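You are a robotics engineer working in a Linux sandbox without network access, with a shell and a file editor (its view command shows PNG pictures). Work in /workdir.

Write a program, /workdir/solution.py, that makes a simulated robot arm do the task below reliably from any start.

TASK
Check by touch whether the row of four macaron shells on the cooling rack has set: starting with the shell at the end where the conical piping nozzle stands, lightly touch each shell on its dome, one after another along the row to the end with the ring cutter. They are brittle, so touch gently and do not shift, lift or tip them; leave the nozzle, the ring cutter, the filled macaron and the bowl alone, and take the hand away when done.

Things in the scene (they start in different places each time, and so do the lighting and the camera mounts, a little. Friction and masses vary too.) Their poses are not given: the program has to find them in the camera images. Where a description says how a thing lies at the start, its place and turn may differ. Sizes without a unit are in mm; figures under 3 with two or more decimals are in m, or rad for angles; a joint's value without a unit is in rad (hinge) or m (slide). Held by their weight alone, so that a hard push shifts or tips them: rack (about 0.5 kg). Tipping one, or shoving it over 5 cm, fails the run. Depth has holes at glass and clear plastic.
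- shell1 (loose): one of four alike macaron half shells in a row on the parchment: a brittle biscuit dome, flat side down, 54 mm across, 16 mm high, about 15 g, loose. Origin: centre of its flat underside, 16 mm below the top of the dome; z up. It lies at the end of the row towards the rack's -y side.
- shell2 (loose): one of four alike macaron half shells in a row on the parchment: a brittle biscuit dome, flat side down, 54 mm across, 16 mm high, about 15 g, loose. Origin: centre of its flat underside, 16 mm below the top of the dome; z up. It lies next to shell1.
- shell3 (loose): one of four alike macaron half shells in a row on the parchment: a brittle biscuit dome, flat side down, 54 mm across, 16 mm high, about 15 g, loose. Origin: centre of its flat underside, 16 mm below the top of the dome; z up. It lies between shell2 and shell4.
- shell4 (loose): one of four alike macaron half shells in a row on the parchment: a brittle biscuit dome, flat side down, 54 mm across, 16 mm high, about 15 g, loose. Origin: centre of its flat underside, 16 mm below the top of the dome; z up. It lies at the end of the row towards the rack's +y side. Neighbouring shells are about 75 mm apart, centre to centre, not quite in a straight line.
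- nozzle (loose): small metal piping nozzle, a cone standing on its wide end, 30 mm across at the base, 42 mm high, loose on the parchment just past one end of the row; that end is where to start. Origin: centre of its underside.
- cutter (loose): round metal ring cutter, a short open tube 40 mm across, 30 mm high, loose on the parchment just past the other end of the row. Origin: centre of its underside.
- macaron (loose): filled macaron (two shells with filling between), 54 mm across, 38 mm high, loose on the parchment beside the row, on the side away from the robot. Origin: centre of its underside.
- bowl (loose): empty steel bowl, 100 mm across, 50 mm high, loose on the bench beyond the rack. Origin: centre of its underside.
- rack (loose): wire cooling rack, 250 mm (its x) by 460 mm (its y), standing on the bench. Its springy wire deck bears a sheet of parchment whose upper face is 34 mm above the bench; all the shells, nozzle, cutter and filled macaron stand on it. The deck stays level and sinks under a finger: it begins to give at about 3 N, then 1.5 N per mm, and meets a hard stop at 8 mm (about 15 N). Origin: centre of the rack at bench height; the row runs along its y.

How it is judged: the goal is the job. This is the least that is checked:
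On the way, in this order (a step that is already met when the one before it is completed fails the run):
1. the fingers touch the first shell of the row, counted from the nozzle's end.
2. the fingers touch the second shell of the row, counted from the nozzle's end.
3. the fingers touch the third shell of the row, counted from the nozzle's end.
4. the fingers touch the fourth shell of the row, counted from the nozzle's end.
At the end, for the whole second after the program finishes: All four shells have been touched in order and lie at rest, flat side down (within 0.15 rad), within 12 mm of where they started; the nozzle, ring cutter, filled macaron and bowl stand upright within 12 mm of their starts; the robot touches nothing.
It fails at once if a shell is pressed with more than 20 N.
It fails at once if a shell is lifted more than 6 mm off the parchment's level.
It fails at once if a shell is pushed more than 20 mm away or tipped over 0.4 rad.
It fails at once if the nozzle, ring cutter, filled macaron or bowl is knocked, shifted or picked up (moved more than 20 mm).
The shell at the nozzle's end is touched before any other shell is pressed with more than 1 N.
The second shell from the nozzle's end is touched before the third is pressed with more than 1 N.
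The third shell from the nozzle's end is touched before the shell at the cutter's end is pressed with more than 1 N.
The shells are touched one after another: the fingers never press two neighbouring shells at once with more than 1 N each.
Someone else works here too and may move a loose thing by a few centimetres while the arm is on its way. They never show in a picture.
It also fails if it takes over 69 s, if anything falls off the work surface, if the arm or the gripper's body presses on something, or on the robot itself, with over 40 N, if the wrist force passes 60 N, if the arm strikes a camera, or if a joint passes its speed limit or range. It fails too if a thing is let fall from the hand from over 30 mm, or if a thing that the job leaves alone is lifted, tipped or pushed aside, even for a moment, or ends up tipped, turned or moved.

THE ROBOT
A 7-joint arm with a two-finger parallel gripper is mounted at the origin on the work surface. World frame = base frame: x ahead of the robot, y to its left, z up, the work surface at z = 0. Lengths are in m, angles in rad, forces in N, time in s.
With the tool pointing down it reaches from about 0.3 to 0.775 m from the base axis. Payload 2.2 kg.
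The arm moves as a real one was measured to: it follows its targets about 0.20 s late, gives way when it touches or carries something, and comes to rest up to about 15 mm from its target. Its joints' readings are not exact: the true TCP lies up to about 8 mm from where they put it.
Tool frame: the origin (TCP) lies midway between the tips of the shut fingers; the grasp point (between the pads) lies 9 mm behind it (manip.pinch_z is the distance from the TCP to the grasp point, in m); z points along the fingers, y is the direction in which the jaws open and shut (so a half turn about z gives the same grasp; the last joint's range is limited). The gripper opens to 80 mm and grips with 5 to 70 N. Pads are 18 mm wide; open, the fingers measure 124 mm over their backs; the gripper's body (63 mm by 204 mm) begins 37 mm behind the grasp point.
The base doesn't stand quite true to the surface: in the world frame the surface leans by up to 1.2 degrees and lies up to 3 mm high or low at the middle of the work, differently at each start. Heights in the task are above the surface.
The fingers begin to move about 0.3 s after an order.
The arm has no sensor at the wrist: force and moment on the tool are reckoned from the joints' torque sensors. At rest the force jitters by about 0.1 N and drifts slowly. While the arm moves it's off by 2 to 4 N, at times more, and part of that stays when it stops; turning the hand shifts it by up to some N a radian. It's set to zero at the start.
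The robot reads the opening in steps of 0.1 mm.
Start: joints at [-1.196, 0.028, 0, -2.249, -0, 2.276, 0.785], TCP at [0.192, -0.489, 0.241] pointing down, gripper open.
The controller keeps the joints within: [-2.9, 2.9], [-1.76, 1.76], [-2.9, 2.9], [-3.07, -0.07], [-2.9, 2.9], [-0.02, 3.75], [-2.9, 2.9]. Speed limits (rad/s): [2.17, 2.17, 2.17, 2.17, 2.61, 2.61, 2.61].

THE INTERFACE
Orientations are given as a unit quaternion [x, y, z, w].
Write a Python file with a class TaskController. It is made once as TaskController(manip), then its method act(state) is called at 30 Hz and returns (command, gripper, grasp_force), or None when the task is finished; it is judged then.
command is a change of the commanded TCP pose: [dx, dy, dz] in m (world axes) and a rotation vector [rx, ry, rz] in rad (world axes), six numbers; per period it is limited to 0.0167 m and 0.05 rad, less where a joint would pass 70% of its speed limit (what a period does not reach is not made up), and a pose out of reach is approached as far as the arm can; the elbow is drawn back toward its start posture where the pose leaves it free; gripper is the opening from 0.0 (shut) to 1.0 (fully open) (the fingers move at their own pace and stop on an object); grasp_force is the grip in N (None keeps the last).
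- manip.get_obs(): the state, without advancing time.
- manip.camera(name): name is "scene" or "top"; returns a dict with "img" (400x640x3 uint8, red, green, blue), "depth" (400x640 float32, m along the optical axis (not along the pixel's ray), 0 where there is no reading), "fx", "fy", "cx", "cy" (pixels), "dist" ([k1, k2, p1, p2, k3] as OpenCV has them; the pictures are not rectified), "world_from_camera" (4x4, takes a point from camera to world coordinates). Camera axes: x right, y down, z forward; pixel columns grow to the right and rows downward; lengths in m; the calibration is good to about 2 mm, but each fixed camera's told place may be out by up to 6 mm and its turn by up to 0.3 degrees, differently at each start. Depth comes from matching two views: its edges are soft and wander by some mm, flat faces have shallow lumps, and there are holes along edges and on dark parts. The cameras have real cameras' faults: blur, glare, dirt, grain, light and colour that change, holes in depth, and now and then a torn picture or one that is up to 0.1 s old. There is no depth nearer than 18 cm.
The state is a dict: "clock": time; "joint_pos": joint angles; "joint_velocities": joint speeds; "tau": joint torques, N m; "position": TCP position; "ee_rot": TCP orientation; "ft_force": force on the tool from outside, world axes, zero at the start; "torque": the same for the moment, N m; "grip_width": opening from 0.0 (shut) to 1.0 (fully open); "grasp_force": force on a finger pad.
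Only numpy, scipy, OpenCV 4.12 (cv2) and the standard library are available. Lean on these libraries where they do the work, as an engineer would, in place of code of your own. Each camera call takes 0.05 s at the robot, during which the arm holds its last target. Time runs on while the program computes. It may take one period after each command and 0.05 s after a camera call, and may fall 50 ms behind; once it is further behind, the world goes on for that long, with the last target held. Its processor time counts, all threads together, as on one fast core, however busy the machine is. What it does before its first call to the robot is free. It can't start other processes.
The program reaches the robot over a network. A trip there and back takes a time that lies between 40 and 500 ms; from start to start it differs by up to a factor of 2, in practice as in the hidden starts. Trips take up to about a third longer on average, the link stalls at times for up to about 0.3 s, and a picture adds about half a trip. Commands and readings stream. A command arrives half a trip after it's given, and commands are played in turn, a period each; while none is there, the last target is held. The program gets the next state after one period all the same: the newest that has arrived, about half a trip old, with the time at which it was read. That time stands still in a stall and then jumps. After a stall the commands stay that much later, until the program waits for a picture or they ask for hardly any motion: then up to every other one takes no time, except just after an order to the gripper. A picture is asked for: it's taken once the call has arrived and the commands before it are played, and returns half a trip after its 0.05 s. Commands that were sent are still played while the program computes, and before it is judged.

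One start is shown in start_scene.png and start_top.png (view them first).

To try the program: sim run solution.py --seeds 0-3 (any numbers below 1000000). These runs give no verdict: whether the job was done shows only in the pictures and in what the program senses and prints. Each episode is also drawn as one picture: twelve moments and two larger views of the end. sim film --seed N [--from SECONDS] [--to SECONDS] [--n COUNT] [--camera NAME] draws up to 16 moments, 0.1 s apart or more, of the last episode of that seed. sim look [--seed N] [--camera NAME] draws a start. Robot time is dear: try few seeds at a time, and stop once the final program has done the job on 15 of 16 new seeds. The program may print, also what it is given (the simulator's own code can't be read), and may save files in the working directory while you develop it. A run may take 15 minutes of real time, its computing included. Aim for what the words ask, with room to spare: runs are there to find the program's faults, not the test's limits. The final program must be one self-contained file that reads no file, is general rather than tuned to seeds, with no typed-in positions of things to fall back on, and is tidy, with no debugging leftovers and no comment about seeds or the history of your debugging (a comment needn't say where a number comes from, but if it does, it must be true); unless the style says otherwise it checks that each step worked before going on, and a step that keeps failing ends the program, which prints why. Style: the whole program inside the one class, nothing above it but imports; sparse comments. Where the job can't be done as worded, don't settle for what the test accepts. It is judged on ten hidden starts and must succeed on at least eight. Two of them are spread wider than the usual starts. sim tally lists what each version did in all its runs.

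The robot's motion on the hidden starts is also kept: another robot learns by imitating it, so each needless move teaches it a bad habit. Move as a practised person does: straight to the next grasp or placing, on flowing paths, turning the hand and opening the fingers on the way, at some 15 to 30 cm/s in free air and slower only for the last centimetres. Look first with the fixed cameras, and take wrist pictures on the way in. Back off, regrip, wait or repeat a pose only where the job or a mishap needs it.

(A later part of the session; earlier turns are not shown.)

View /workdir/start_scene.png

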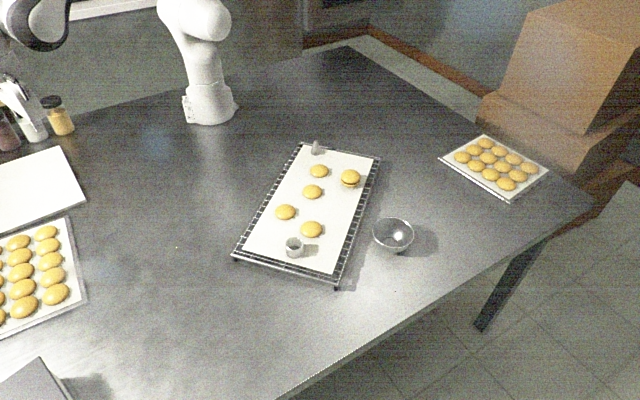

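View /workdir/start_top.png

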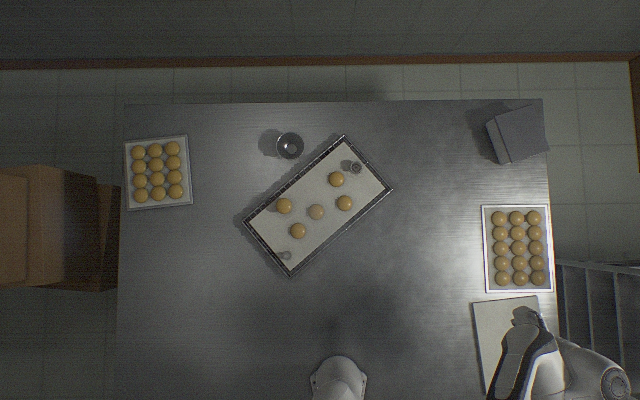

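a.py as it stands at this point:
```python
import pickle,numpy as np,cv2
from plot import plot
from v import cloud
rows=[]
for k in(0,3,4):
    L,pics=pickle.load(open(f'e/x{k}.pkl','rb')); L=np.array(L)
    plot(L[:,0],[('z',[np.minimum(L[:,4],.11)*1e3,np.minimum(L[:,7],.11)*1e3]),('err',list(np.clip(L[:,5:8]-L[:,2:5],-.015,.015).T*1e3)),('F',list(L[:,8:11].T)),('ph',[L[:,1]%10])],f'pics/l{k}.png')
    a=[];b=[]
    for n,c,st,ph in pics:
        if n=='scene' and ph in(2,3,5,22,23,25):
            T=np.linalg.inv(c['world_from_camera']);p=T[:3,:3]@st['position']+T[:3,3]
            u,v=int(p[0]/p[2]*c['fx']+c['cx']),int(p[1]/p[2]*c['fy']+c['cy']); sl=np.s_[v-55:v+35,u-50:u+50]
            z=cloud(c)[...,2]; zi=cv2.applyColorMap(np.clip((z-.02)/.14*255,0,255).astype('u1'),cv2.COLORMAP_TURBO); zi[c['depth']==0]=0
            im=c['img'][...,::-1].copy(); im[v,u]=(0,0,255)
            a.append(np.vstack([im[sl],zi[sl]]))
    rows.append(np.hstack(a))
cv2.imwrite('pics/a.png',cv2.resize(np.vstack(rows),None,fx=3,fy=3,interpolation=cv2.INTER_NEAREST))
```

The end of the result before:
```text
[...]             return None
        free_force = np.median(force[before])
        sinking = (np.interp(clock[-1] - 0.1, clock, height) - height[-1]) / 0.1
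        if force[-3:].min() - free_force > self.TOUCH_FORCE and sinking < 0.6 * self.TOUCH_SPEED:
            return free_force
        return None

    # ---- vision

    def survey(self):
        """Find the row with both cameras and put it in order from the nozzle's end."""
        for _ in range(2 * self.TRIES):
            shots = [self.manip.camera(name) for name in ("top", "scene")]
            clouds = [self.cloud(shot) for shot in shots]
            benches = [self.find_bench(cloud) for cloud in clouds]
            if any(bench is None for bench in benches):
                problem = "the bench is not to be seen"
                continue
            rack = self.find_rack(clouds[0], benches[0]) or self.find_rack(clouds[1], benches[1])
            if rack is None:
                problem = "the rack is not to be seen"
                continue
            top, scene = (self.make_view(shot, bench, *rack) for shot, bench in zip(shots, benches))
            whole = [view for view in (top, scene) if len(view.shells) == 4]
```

```bash
cd /workdir; sed -n '235,$p' solution.py; sim run solution.py --seeds 100-107 | sed 's/(forces.*limit)//' | grep -v printed:
```

```text
            whole = [view for view in (top, scene) if len(view.shells) == 4]
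            if not whole:
                problem = "no picture shows four shells"
                continue
            rows, columns = self.pair(top.shells, scene.shells, 0.03)
            if len(rows) < 3:
                problem = "the cameras disagree about the shells"
                continue
            vote = top.nozzle_vote + scene.nozzle_vote
            if abs(vote) < 1.5:
                problem = "the nozzle cannot be told from the cutter"
                continue
            # The cameras' mounting errors are independent, so their mean is taken.
            scene.offset = np.median(top.shells[rows] - scene.shells[columns], axis=0) / 2
            top.offset = -scene.offset
            shells = whole[0].shells + whole[0].offset
            self.shells = shells[np.argsort(-vote * shells @ top.axes[:, 1])]
            self.deck = (top.deck + scene.deck) / 2
            self.scene = scene
            return
        raise self.Failure(problem)

    def sight(self, index):
        """Find a shell afresh; a new place counts only when a second picture confirms it."""
        for _ in range(self.TRIES + 1):
            last = self.shells[index].copy()
            if self.track()[index] and np.linalg.norm(self.shells[index] - last) < 0.005:
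                return True
        return False

    def track(self):
        """Update the shells from a scene picture; returns which of them were seen."""
        picture = self.rectify(self.scene, self.manip.camera("scene"))
        self.state = self.manip.get_obs()
        found = self.find_shells(self.scene, picture) + self.scene.offset
        rows, columns = self.pair(self.shells, found, 0.065)
        self.shells[rows] = found[columns]
        return np.isin(np.arange(4), rows)

    @staticmethod
    def pair(known, found, reach):
        distance = np.linalg.norm(known[:, None] - found[None], axis=2)
        rows, columns = linear_sum_assignment(np.minimum(distance, reach) ** 2)
        near = distance[rows, columns] < reach
        return rows[near], columns[near]

    @staticmethod
    def lens(shot):
        matrix = np.array([[shot["fx"], 0, shot["cx"]], [0, shot["fy"], shot["cy"]], [0, 0, 1]])
        return matrix, np.asarray(shot["dist"], float)

    def cloud(self, shot):
        """World points of every other pixel; NaN where there is no depth or outside the workspace."""
        depth = shot["depth"][::2, ::2]
        pose = np.asarray(shot["world_from_camera"])
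        pixels = 2.0 * np.dstack(np.indices(depth.shape)[::-1]).reshape(-1, 1, 2)
        rays = cv2.undistortPoints(pixels, *self.lens(shot)).reshape(*depth.shape, 2)
        points = np.dstack([rays * depth[..., None], depth]) @ pose[:3, :3].T + pose[:3, 3]
        reach = np.hypot(points[..., 0], points[..., 1])
        points[(depth <= 0) | (points[..., 0] < 0.1) | (reach < 0.2) | (reach > 0.95)] = np.nan
        return points

    @staticmethod
    def find_bench(cloud):
        """The bench's plane: z = plane @ (x, y, 1)."""
        points = cloud[np.abs(cloud[..., 2]) < 0.05][::5]
        if len(points) < 100:
            return None
        basis, plane = np.c_[points[:, :2], np.ones(len(points))], np.array([0, 0, np.median(points[:, 2])])
        for tolerance in (0.02, 0.01, 0.006, 0.006):
            flat = np.abs(basis @ plane - points[:, 2]) < tolerance
            plane = np.linalg.lstsq(basis[flat], points[flat, 2], rcond=None)[0]
        return plane

    def find_rack(self, cloud, bench):
        """The parchment's centre and its axes (across, along) as columns."""
        height = cloud[..., 2] - cloud[..., :2] @ bench[:2] - bench[2] - self.DECK_HEIGHT
        level = np.abs(height) < 0.008
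        raised = ((height > -0.008) & (height < 0.05)).astype(np.uint8)
        solid = cv2.morphologyEx(cv2.medianBlur(raised, 3), cv2.MORPH_OPEN, np.ones((5, 5), np.uint8))
        count, labels = cv2.connectedComponents(solid)
        sizes = np.bincount(labels[level], minlength=count)
        sizes[0] = 0
        if sizes.max() < 300:
            return None
        sheet = cloud[level & (labels == sizes.argmax())]
        centre, sides, angle = cv2.minAreaRect(sheet[:, :2].astype(np.float32))
        if not (0.17 < min(sides) < 0.28 and 0.37 < max(sides) < 0.49):
            return None
        angle = np.radians(angle + (90 if sides[0] > sides[1] else 0))
        return np.array(centre), np.array([[np.cos(angle), -np.sin(angle)], [np.sin(angle), np.cos(angle)]])

    def make_view(self, shot, bench, centre, axes):
        """A camera's mapping onto the plane of the parchment, and what its picture shows there."""
        pose = np.asarray(shot["world_from_camera"])
        view = SimpleNamespace(eye=pose[:3, 3], axes=axes, deck=bench + self.DECK_HEIGHT * self.UP,
                               corner=centre - axes @ self.MAP_SIZE * self.CELL / 2, macaron=None)
        flat = np.vstack([np.c_[axes * self.CELL, view.corner], self.UP])
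        world = np.vstack([flat[:2], view.deck @ flat + self.MAP_HEIGHT * self.UP, self.UP])
        camera = (np.linalg.inv(pose) @ world)[:3]
        view.maps = cv2.initUndistortRectifyMap(*self.lens(shot), np.linalg.inv(camera), np.eye(3),
                                                self.MAP_SIZE, cv2.CV_32FC1)
        view.cells = np.dstack(np.indices(self.MAP_SIZE[::-1])[::-1]).astype(np.float32)
        view.range = (view.cells @ camera[2, :2] + camera[2, 2]).astype(np.float32)
        view.eye_cell = (view.eye[:2] - view.corner) @ axes / self.CELL
        view.eye_height = view.eye[2] - view.deck @ np.r_[view.eye[:2], 1]
        view.on_rack = self.within(view.cells, (0.105, 0.21))
        picture = self.rectify(view, shot)
        view.shells = self.find_shells(view, picture)
        view.nozzle_vote = self.nozzle_vote(view, picture)
        return view

    def within(self, cells, half_size):
        return (np.abs(cells - np.array(self.MAP_SIZE) / 2) * self.CELL < half_size).all(-1)

    def rectify(self, view, shot):
        """Per cell: how yellow it looks, and the height and true place of what is seen there."""
        red, green, blue = cv2.split(cv2.remap(shot["img"], *view.maps, cv2.INTER_LINEAR).astype(np.float32))
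        chroma = cv2.GaussianBlur((red + green - 2 * blue) / (red + green + blue + 20), (0, 0), 1.2)
        chroma -= np.median(chroma[view.on_rack])
        share = cv2.remap(shot["depth"], *view.maps, cv2.INTER_NEAREST) / view.range
        share[share <= 0] = np.nan
        return SimpleNamespace(
            yellow=np.clip((chroma - 0.05) / 0.11, 0, 1),
            height=view.eye_height - share * (view.eye_height - self.MAP_HEIGHT),
            place=view.eye_cell + share[..., None] * (view.cells - view.eye_cell))

    def disc(self, radius, half=25):
        distance = np.hypot(*np.mgrid[-half:half + 1, -half:half + 1])
        return np.clip(radius / self.CELL - distance + 0.5, 0, 1).astype(np.float32)

    def macaron_outline(self, view, picture):
        """The cells covered by the filled macaron, which is as yellow as a shell but taller."""
        tall = (picture.yellow > 0.5) & (picture.height > 0.025) & (picture.height < 0.046)
        place = picture.place[tall]
        if len(place) > 250:
            place = place[np.linalg.norm(place - np.median(place, axis=0), axis=1) * self.CELL < 0.035]
        if len(place) > 250:
            view.macaron = np.percentile(place, [3, 97], axis=0).mean(0)
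        outline = np.zeros(tall.shape, np.uint8)
        if view.macaron is not None:
            crown = view.eye_cell + (view.macaron - view.eye_cell) / (1 - 0.026 / view.eye_height)
            ends = np.rint([view.macaron, crown]).astype(int).tolist()
            cv2.line(outline, *ends, 1, int(2 * (self.SHELL_RADIUS + 0.006) / self.CELL))
        return outline > 0

    def find_shells(self, view, picture):
        """Centres of yellow discs of a shell's size; what taller things hide counts neither way."""
        picture.macaron = self.macaron_outline(view, picture)
        tall = cv2.dilate((picture.height > 0.024).astype(np.uint8), np.ones((5, 5), np.uint8)) > 0
        tall &= (picture.yellow < 0.5) | (picture.height > 0.024)
        visible = ~(tall | picture.macaron)
        disc = self.disc(self.SHELL_RADIUS + 0.001)
        template = 2 * disc - self.disc(self.SHELL_RADIUS + 0.007)
        evidence = np.where(picture.yellow > 0.5, 1, 0.5) * (2 * picture.yellow - 1) * visible
        score = cv2.filter2D(evidence.astype(np.float32), -1, template / disc.sum())
        cover = cv2.filter2D(picture.yellow * visible, -1, disc / disc.sum())
        measured = np.isfinite(picture.height) & visible
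        core = self.disc(0.018)
        relief = cv2.filter2D(np.where(measured, picture.height - 0.005, 0).astype(np.float32), -1,
                              core / core.sum())
        score[(cover < 0.3) | (relief < -0.001)] = 0
        found = []
        while len(found) < 5:
            _, best, _, cell = cv2.minMaxLoc(score)
            if best < 0.3:
                break
            found.append(view.corner + view.axes @ np.array(cell) * self.CELL)
            cv2.circle(score, cell, int(0.048 / self.CELL), 0, -1)
        return np.array(found).reshape(-1, 2)

    def nozzle_vote(self, view, picture):
        """Positive if the nozzle (narrow, tall) is at the far end of the map and the cutter (wide, low) near."""
        yellow = cv2.dilate((picture.yellow > 0.5).astype(np.uint8), np.ones((7, 7), np.uint8)) > 0
        metal = ((picture.height > 0.008) & (picture.height < 0.055) & ~yellow & ~picture.macaron
                 & self.within(picture.place, (0.115, 0.235)))
        joined = cv2.morphologyEx(cv2.medianBlur(metal.astype(np.uint8), 3), cv2.MORPH_CLOSE,
                                  np.ones((7, 7), np.uint8))
        count, labels = cv2.connectedComponents(joined)
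        along = (picture.place[..., 1] - self.MAP_SIZE[1] / 2) * self.CELL
        vote = 0.0
        for end in (-1, 1):
            sizes = np.bincount(labels[metal & (end * along > 0.08)], minlength=count + 1)
            sizes[0] = 0
            if sizes.max() < 40:
                continue
            thing = metal & (labels == sizes.argmax())
            place, height = picture.place[thing], picture.height[thing]
            upper = place[height > np.median(height)]
            spread = np.median(np.linalg.norm(upper - upper.mean(0), axis=1)) * self.CELL
            narrow = (0.012 - spread) / 0.004
            tall = (np.percentile(height, 90) - 0.027) / 0.004
            vote += end * np.clip([narrow, tall], -1, 1).mean()
        return vote
seed 100: ran (16.01 s, 0.07 s of it while the program computed)
  peaks : {'wrist_N': 4.41, 'joint_speed': 0.4}
    Touched all four shells; 4 in view afterwards, the largest shift 3 mm.
seed 101: ran (15.06 s, 0.06 s of it while the program computed)
  peaks : {'wrist_N': 5.31, 'joint_speed': 0.43}
    Touched all four shells; 4 in view afterwards, the largest shift 3 mm.
seed 102: ran (16.57 s, 0.05 s of it while the program computed)
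  peaks : {'wrist_N': 5.39, 'joint_speed': 0.48}
    Touched all four shells; 4 in view afterwards, the largest shift 2 mm.
seed 103: ran (16.8 s, 0.07 s of it while the program computed)
  peaks : {'wrist_N': 5.61, 'joint_speed': 0.37}
    Touched all four shells; 4 in view afterwards, the largest shift 3 mm.
seed 104: ran (15.32 s, 0.05 s of it while the program computed)
  peaks : {'wrist_N': 4.41, 'joint_speed': 0.41}
    Touched all four shells; 4 in view afterwards, the largest shift 3 mm.
seed 105: ran (16.38 s, 0.05 s of it while the program computed)
  peaks : {'wrist_N': 4.77, 'joint_speed': 0.43}
    Touched all four shells; 4 in view afterwards, the largest shift 3 mm.
seed 106: ran (16.45 s, 0.07 s of it while the program computed)
  peaks : {'wrist_N': 5.78, 'joint_speed': 0.37}
    Touched all four shells; 4 in view afterwards, the largest shift 3 mm.
seed 107: ran (14.44 s, 0.05 s of it while the program computed)
  peaks : {'wrist_N': 6.11, 'joint_speed': 0.45}
    Touched all four shells; 4 in view afterwards, the largest shift 2 mm.
seed 100 drawn, picture: /workdir/pics/film_44_100.png
seed 101 drawn, picture: /workdir/pics/film_44_101.png
seed 102 drawn, picture: /workdir/pics/film_44_102.png
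seed 103 drawn, picture: /workdir/pics/film_44_103.png
seed 104 drawn, picture: /workdir/pics/film_44_104.png
seed 105 drawn, picture: /workdir/pics/film_44_105.png
seed 106 drawn, picture: /workdir/pics/film_44_106.png
seed 107 drawn, picture: /workdir/pics/film_44_107.png
8 run
```

```bash
cd /workdir; sim run solution.py --seeds 108-115 | sed 's/(forces.*limit)//' | grep -v -e printed: -e drawn
cat > m.py <<'E'
import cv2,glob,numpy as np
for b in(100,108):
    rows=[]
    for s in range(b,b+8):
        im=cv2.imread(glob.glob(f'pics/film_*_{s}.png')[0])
        t=[im[225*(k//4):225*(k//4)+225,300*(k%4):300*(k%4)+300][45:175,70:220] for k in(0,4,5,6,7,8,9)]
        t=[cv2.resize(a,(242,210),interpolation=cv2.INTER_CUBIC) for a in t]
        t.append(im[675+130:675+340,600+140:600+440].copy()); cv2.putText(t[0],str(s),(2,16),0,.6,(0,0,255),2)
        rows.append(np.hstack(t))
    cv2.imwrite(f'pics/m{b}.png',np.vstack(rows))
E
python3 m.py; sim tally
```

View /workdir/pics/m100.png

View /workdir/pics/m108.png

```text
seed 108: ran (15.47 s, 0.06 s of it while the program computed)
  peaks : {'wrist_N': 4.62, 'joint_speed': 0.4}
    Touched all four shells; 4 in view afterwards, the largest shift 2 mm.
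seed 109: ran (15.72 s, 0.06 s of it while the program computed)
  peaks : {'wrist_N': 4.9, 'joint_speed': 0.44}
    Touched all four shells; 4 in view afterwards, the largest shift 3 mm.
seed 110: ran (15.94 s)
  peaks : {'wrist_N': 5.01, 'joint_speed': 0.44}
    Touched all four shells; 4 in view afterwards, the largest shift 2 mm.
seed 111: ran (15.16 s, 0.05 s of it while the program computed)
  peaks : {'wrist_N': 4.63, 'joint_speed': 0.43}
    Touched all four shells; 4 in view afterwards, the largest shift 3 mm.
seed 112: ran (16.94 s, 0.05 s of it while the program computed)
  peaks : {'wrist_N': 5.78, 'joint_speed': 0.4}
    Touched all four shells; 4 in view afterwards, the largest shift 2 mm.
seed 113: ran (14.74 s, 0.06 s of it while the program computed)
  peaks : {'wrist_N': 5.58, 'joint_speed': 0.47}
    Touched all four shells; 4 in view afterwards, the largest shift 2 mm.
seed 114: ran (16.01 s, 0.05 s of it while the program computed)
  peaks : {'wrist_N': 4.95, 'joint_speed': 0.35}
    Touched all four shells; 4 in view afterwards, the largest shift 3 mm.
seed 115: ran (15.25 s)
  peaks : {'wrist_N': 4.41, 'joint_speed': 0.4}
    Touched all four shells; 4 in view afterwards, the largest shift 3 mm.
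8 run
version 1, grab.py: 8 runs, on seeds 0-7; peak wrist force 0 N, highest fall 0 mm, largest shift of a thing to be left alone 0 mm
version 2, ex.py: 3 runs, on seeds 0,3-4; peak wrist force 5 N, highest fall 0 mm, largest shift of a thing to be left alone 4 mm
version 3, dev.py: 4 runs, on seeds 0-3; peak wrist force 5 N, highest fall 0 mm, largest shift of a thing to be left alone 3 mm
version 4, dev.py: 8 runs, on seeds 5-12; peak wrist force 2 N, highest fall 0 mm, largest shift of a thing to be left alone 0 mm
version 5, dev.py: 4 runs, on seeds 5-8; peak wrist force 6 N, highest fall 0 mm, largest shift of a thing to be left alone 3 mm
version 6, dev.py: 1 runs, on seeds 7; peak wrist force 5 N, highest fall 0 mm, largest shift of a thing to be left alone 2 mm
version 7, dev.py: 6 runs, on seeds 9-14; peak wrist force 7 N, highest fall 0 mm, largest shift of a thing to be left alone 4 mm
version 8, dev.py: 2 runs, on seeds 15-16; peak wrist force 6 N, highest fall 0 mm, largest shift of a thing to be left alone 2 mm
version 9, solution.py as it stands: 16 runs, on seeds 100-115; peak wrist force 6 N, highest fall 0 mm, largest shift of a thing to be left alone 3 mm
```

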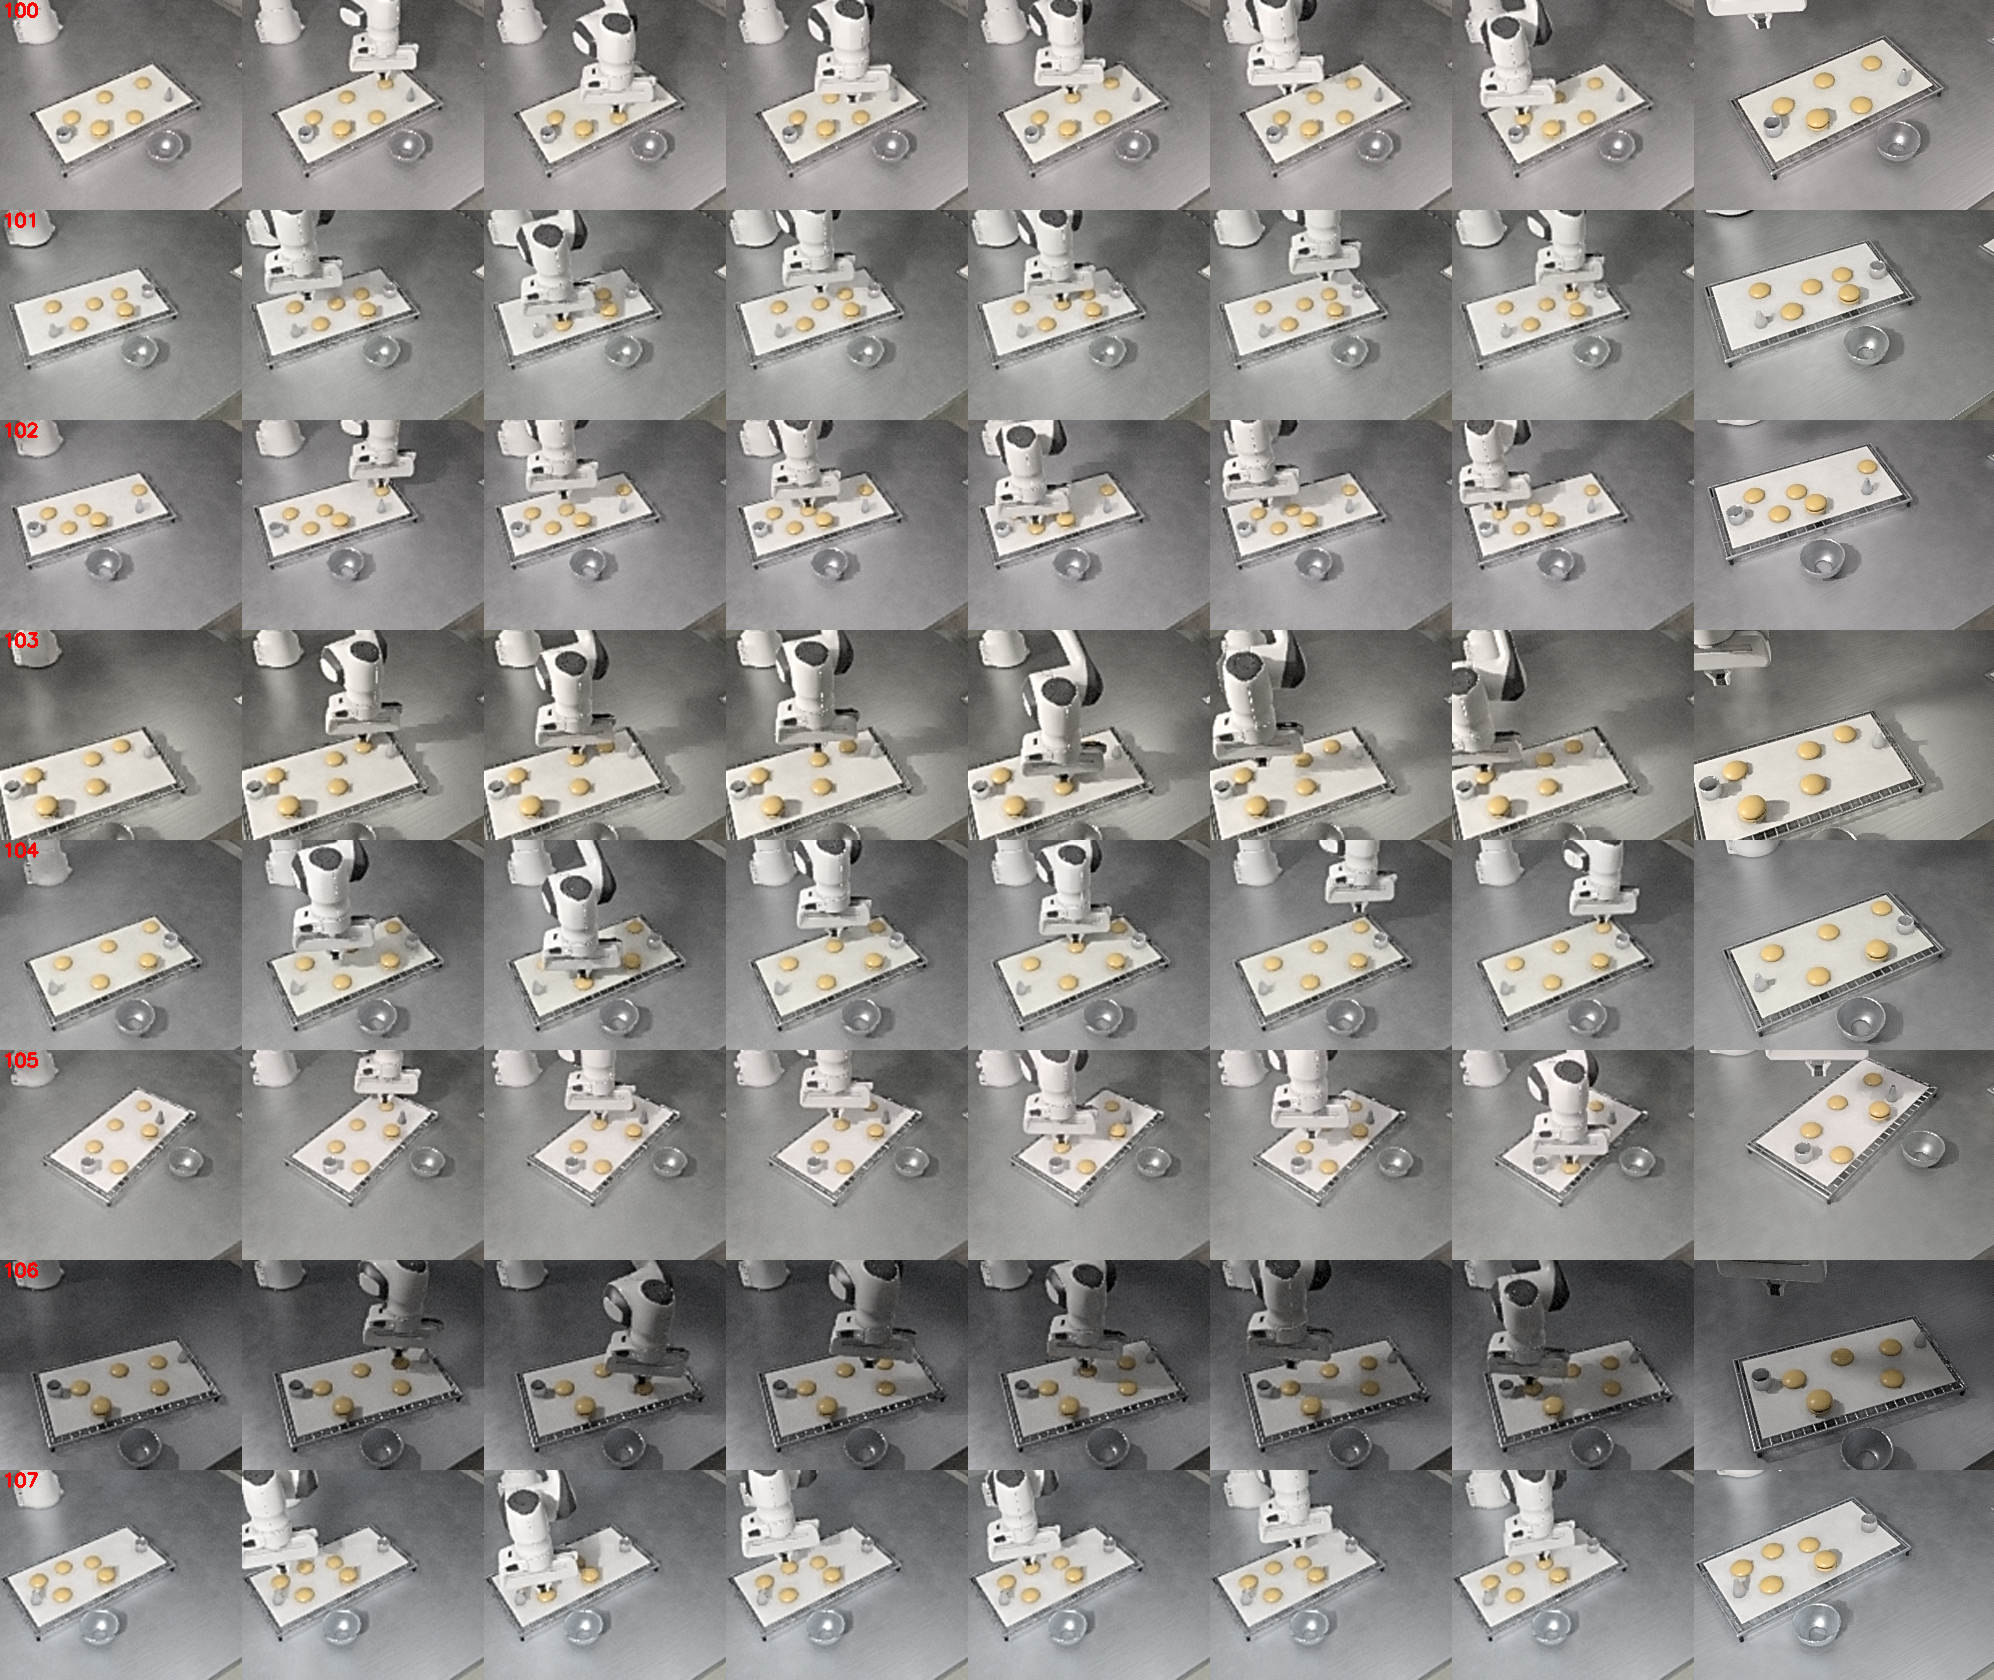

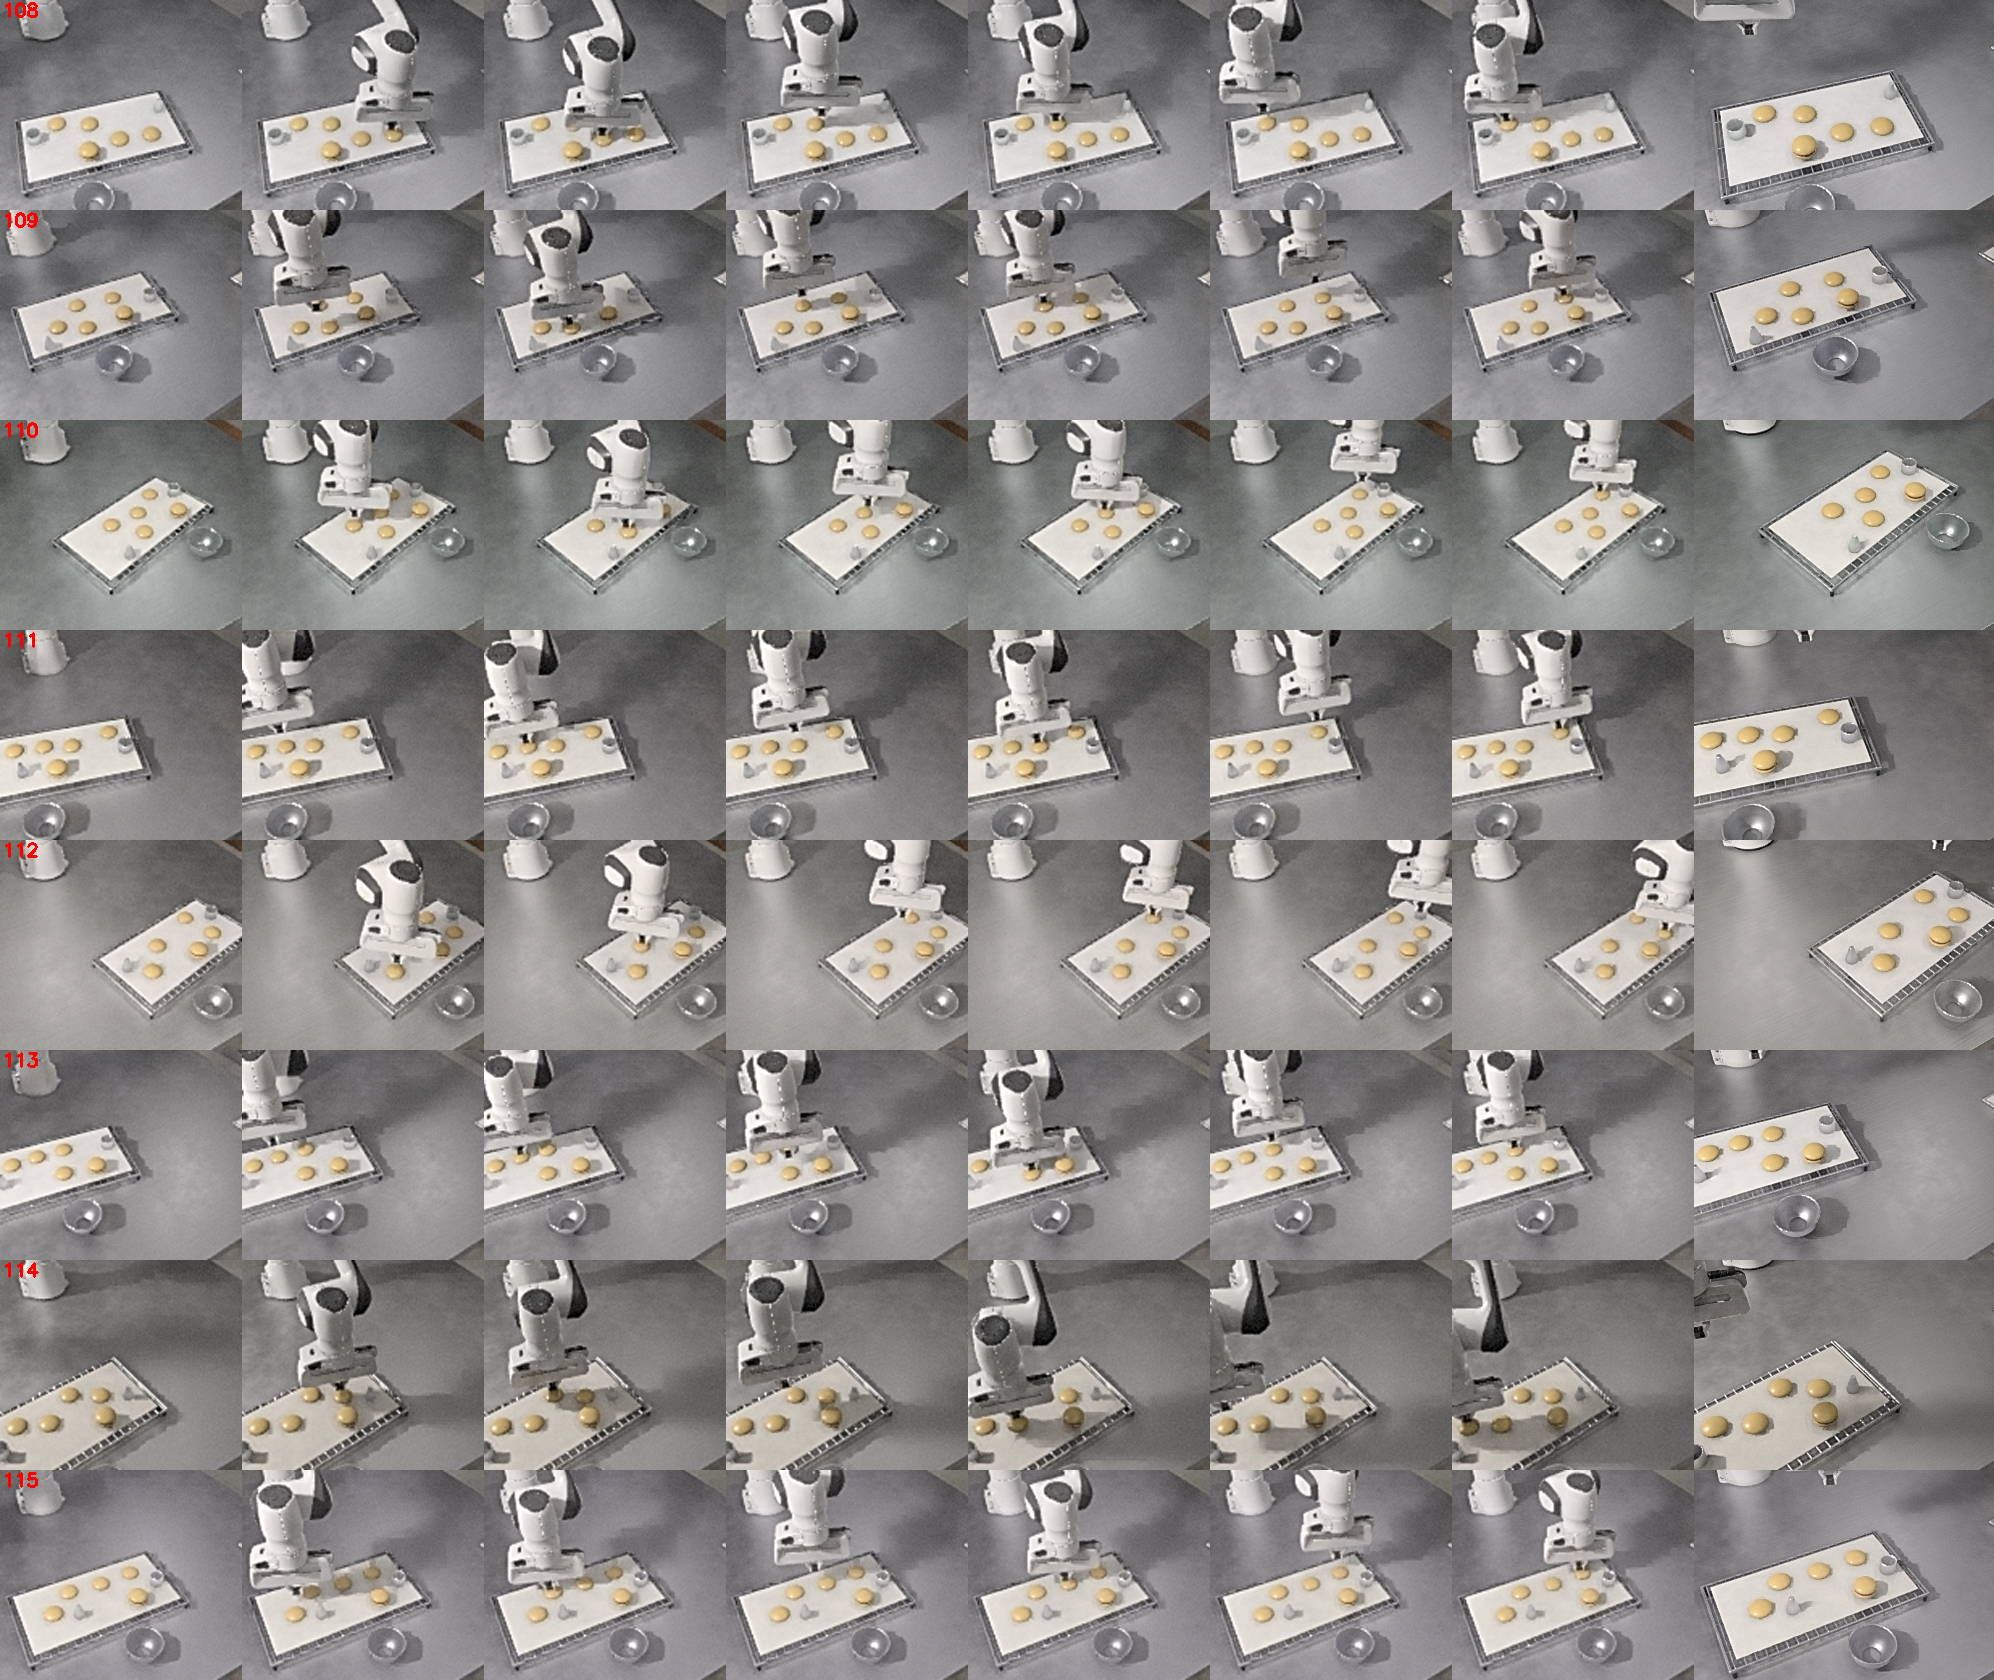

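```bash
cd /workdir; sim look --seed 110 --camera top; for s in $(seq 100 115) $(seq 200 247); do sim look --seed $s --camera top; done > looks.txt; tail -2 looks.txt; ls pics | tail -5
```

```text
picture: /workdir/pics/look_1.png
picture: /workdir/pics/look_64.png
picture: /workdir/pics/look_65.png
m108.png
scene0.png
scene1.png
top0.png
top1.png
```

```bash
cd /workdir; cat > lk.py <<'E'
import cv2,numpy as np
np.set_printoptions(precision=0,suppress=True,linewidth=200)
seeds=list(range(100,116))+list(range(200,248)); tiles=[];A=[]
for s,l in zip(seeds,open('looks.txt')):
    im=cv2.imread(l.split()[1]); f=cv2.GaussianBlur(im.astype('f4'),(0,0),.8)
    ch=(f[...,2]+f[...,1]-2*f[...,0])/(f.sum(-1)+20); ch-=np.median(ch[120:300,200:440])
    N,L,S,C=cv2.connectedComponentsWithStats((ch>.14).astype('u1'))
    C=np.array([c for c,a in zip(C[1:],S[1:,4]) if 110<a<300 and 195<c[0]<468 and 90<c[1]<330])
    m=C.mean(0); g=cv2.cvtColor(im,6).astype('f4'); gb=cv2.GaussianBlur(g,(0,0),1)
    gx,gy=cv2.Sobel(gb,5,1,0),cv2.Sobel(gb,5,0,1); yy,xx=np.indices(g.shape); k=np.hypot(xx-m[0],yy-m[1])<80
    z=(gx+1j*gy)[k]; ang=np.angle((z**4/(abs(z)**2+1e-6)).sum())/4
    a=np.array([np.cos(ang),np.sin(ang)]); b=np.array([-a[1],a[0]])
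    W=cv2.getRotationMatrix2D(tuple(m),np.degrees(ang),1.5); W[:,2]+=np.array([120,70])-m
    t=cv2.warpAffine(im,W,(240,140)); t=np.clip(t*(150/np.percentile(t,80)),0,255).astype('u1')
    cv2.putText(t,str(s),(0,12),0,.45,(0,0,255)); tiles.append(t)
    if len(C)==5:
        q=np.c_[(C-m)@a,(C-m)@b]*3.4; q=q[np.argsort(q[:,1])]; sh=np.sort(q[1:,0]); A.append((np.diff(sh).min(),s))
print(sorted([(round(float(a)),s) for a,s in A]))
cv2.imwrite('pics/a.png',np.vstack([np.hstack(tiles[i:i+8]) for i in range(0,64,8)]))
E
python3 lk.py
```

View /workdir/pics/a.png

```text
[(1, 109), (1, 202), (4, 200), (9, 201), (9, 238), (9, 245), (10, 240), (11, 112), (12, 236), (15, 232), (16, 216), (18, 234), (23, 103), (25, 222), (27, 113), (28, 207), (28, 239), (29, 105), (30, 210), (32, 214), (33, 107), (33, 205), (33, 223), (36, 106), (36, 211), (39, 233), (40, 102), (40, 243), (41, 100), (42, 228), (46, 203), (47, 110), (47, 226), (48, 101), (48, 227), (53, 242), (56, 217), (56, 230), (56, 246), (57, 212), (57, 244), (59, 218), (60, 237), (61, 219), (63, 221), (64, 115), (64, 241), (65, 104), (65, 225), (65, 247), (66, 229), (67, 108), (67, 114), (67, 208), (69, 235), (75, 204), (76, 206), (77, 224), (78, 111), (81, 215), (83, 231), (85, 209), (85, 220), (91, 213)]
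```

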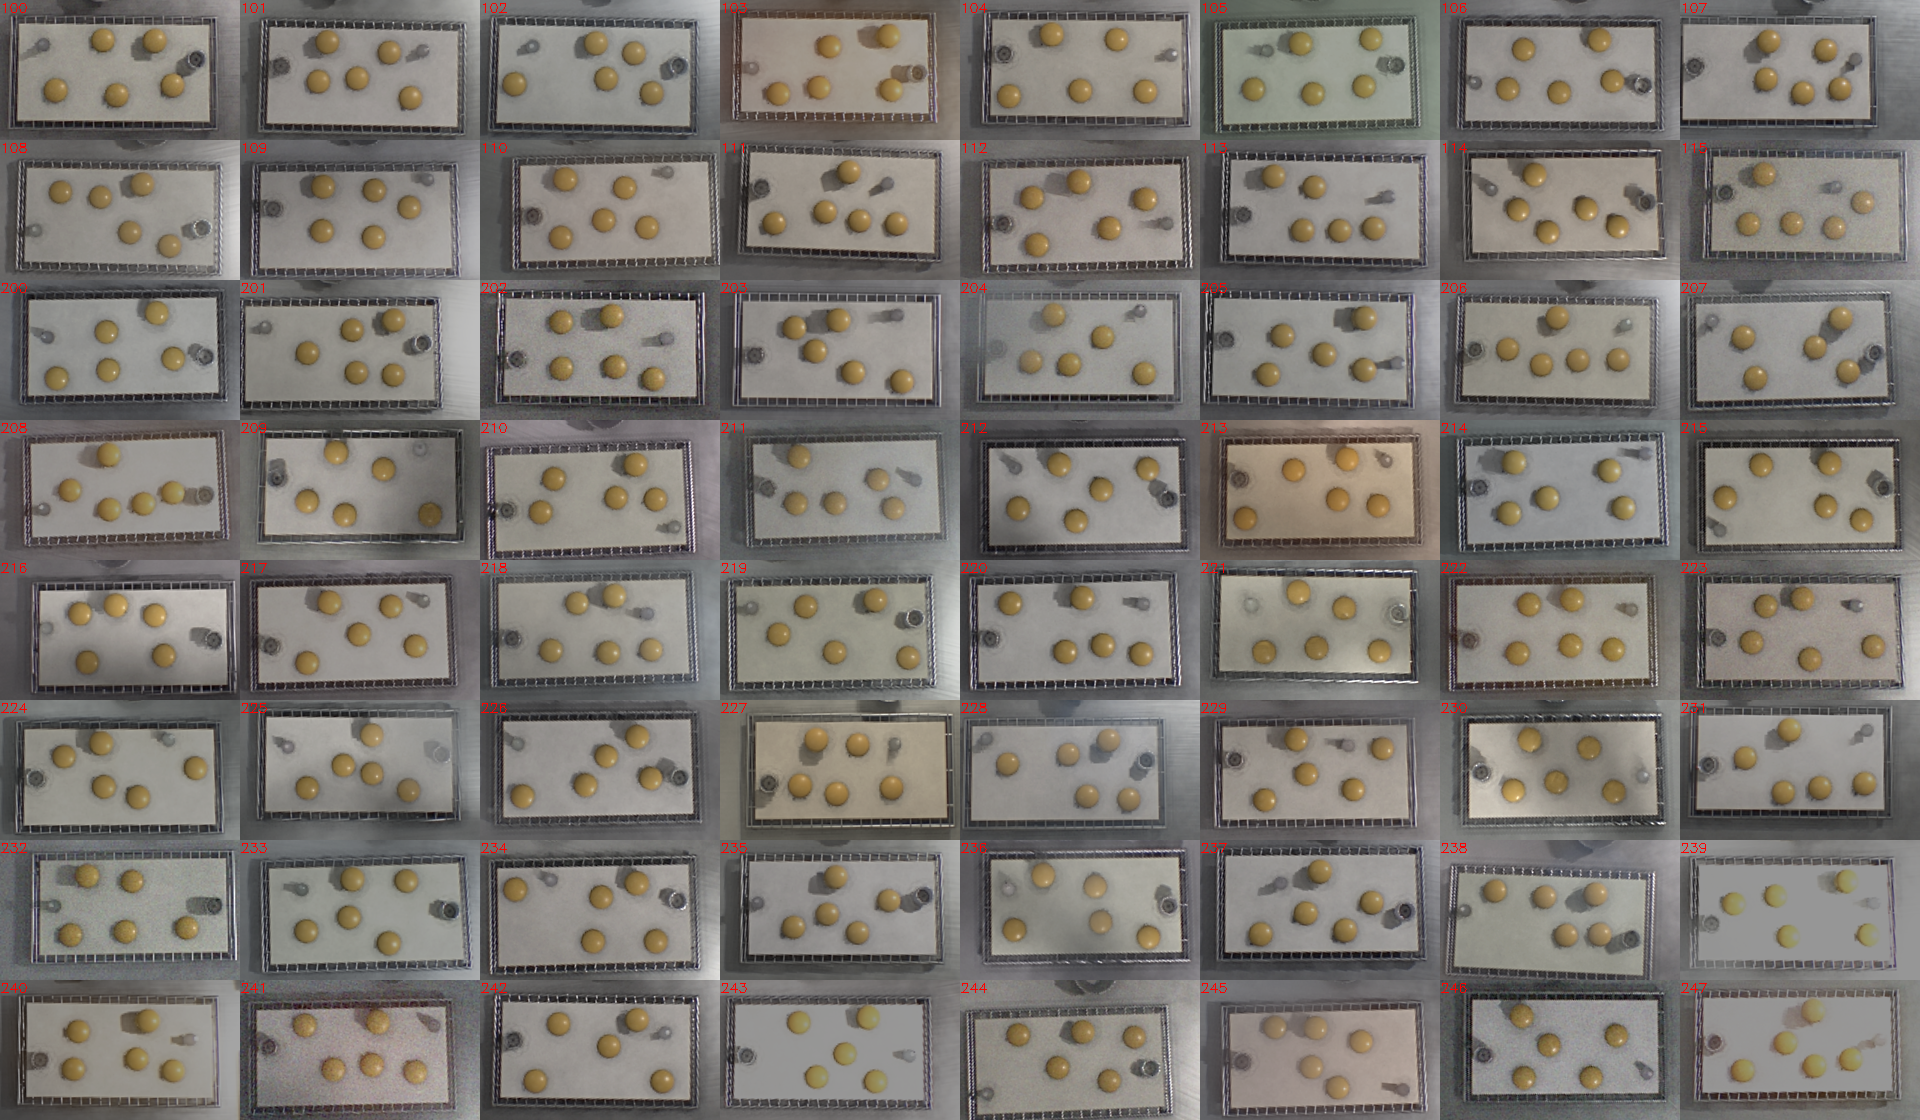

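```bash
cd /workdir; for s in $(seq 248 400); do sim look --seed $s --camera top; done >> looks.txt
cat > lk2.py <<'E'
import cv2,numpy as np,pickle
np.set_printoptions(precision=0,suppress=True,linewidth=200)
seeds=list(range(100,116))+list(range(200,401)); A=[]
for s,l in zip(seeds,open('looks.txt')):
    im=cv2.imread(l.split()[1]); f=cv2.GaussianBlur(im.astype('f4'),(0,0),.8)
    ch=(f[...,2]+f[...,1]-2*f[...,0])/(f.sum(-1)+20); ch-=np.median(ch[120:300,200:440])
    N,L,S,C=cv2.connectedComponentsWithStats((ch>.14).astype('u1'))
    C=np.array([c for c,a in zip(C[1:],S[1:,4]) if 110<a<300 and 195<c[0]<468 and 90<c[1]<330])
    if len(C)!=5: continue
    m=C.mean(0); g=cv2.cvtColor(im,6).astype('f4'); gb=cv2.GaussianBlur(g,(0,0),.8)
    gx,gy=cv2.Sobel(gb,5,1,0),cv2.Sobel(gb,5,0,1); yy,xx=np.indices(g.shape); k=np.hypot(xx-m[0],yy-m[1])<80
    z=(gx+1j*gy)[k]; a0=np.degrees(np.angle((z**4/(abs(z)**2+1e-6)).sum())/4)
    best=None
    for a in a0+np.arange(-4,4.1,.25):
        W=cv2.getRotationMatrix2D(tuple(m),a,2); W[:,2]+=np.array([200,130])-m
        t=cv2.warpAffine(gb,W,(400,260)); py=np.gradient(t[:,110:290].mean(1)); px=np.gradient(t[90:180].mean(0))
        sy=max((py[i]-py[i+d],i+d/2,d) for d in range(114,130) for i in range(260-d)) 
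        if best is None or sy[0]>best[0][0]: best=(sy,W,px)
    sy,W,px=best
    sx=max((px[i]-px[i+d],i+d/2,d) for d in range(2*sy[2]-6,2*sy[2]+7) for i in range(400-d))
    q=(np.c_[C,np.ones(5)]@W.T-[sx[1],sy[1]])*-420/sx[2]   # along (+y), across (+x)
    q=q[np.argsort(q[:,1])]
    if q[4,1]-q[3,1]<8: continue
    sh=q[:4][np.argsort(q[:4,0])]; A.append((s,sh,q[4]))
pickle.dump(A,open('lay.pkl','wb'))
im=np.full((5*230,900,3),255,'u1')
for s,sh,m in A:
    amb=np.diff(sh[:,0]).min()<15
    for j,p in enumerate([*sh,m]):
        cv2.circle(im,(int(450+2*p[0]),int(230*j+115-p[1]*1.2)),3,(0,0,255) if amb else (0,0,0),-1)
for j in range(5):
    cv2.rectangle(im,(30,230*j+2),(870,230*j+228),(200,0,0)); cv2.line(im,(30,230*j+115),(870,230*j+115),(200,200,200))
for x in(-112.5,-37.5,37.5,112.5): cv2.line(im,(int(450+2*x),0),(int(450+2*x),1150),(0,200,0))
cv2.imwrite('pics/a.png',im)
S=np.array([a[1] for a in A]); print(len(A),S.mean(0),S.std(0)); g=np.diff(S[:,:,0],axis=1)
for j in range(3): print(np.histogram(g[:,j],np.arange(0,180,8))[0])
E
python3 lk2.py
```

View /workdir/pics/a.png

```text
188 [[-123.  -30.]
 [ -46.  -15.]
 [  31.  -17.]
 [ 115.  -22.]] [[24. 35.]
 [28. 45.]
 [30. 41.]
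 [28. 39.]]
[ 4  2  5  3 10 11 10 14 21 24 30 14 11  8  3  3  2  7  2  1  1  2]
[ 1  6  4  3  5 15  8 15 17 34 27  9 15  7  8  1  6  1  1  1  2  0]
[ 2  6  2  7  7  8  2 12 12 21 27 20 16 11  7  5  5  8  1  3  3  0]
```

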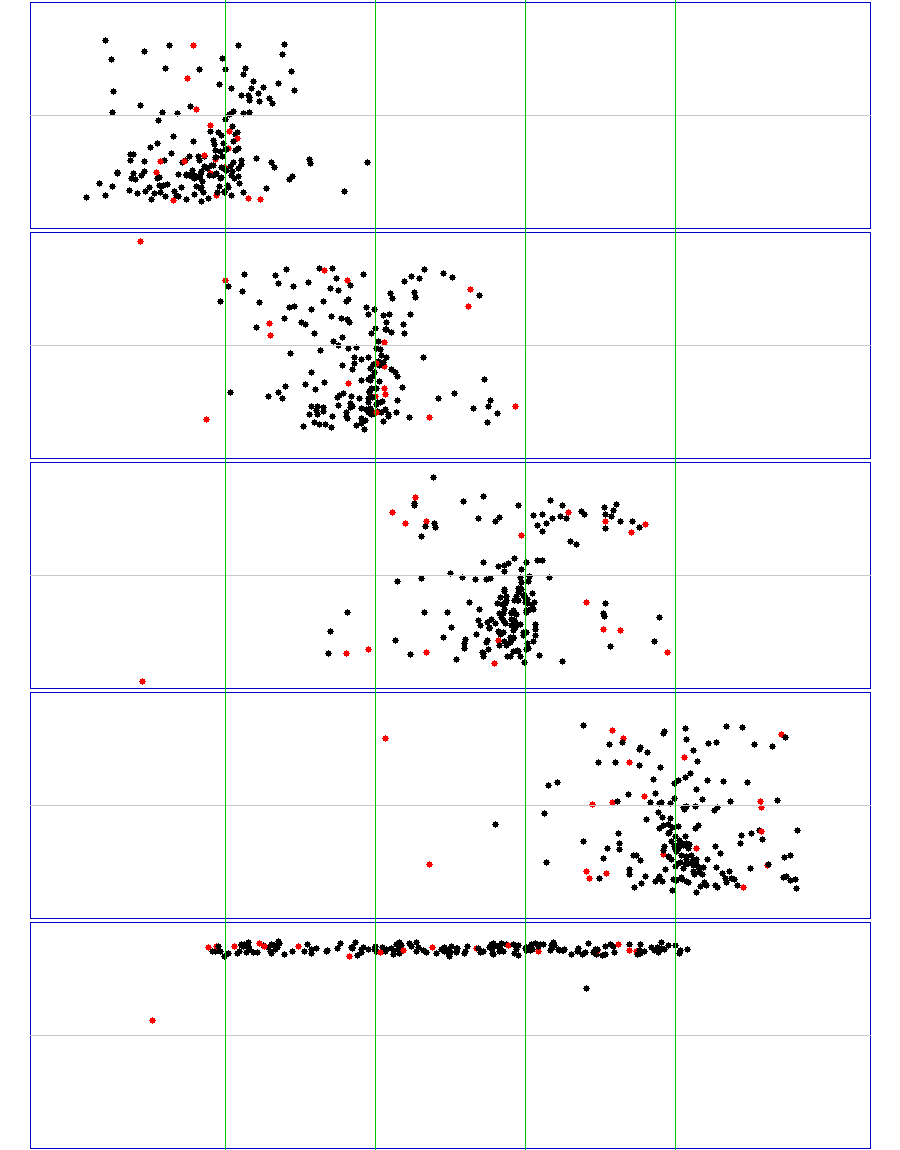

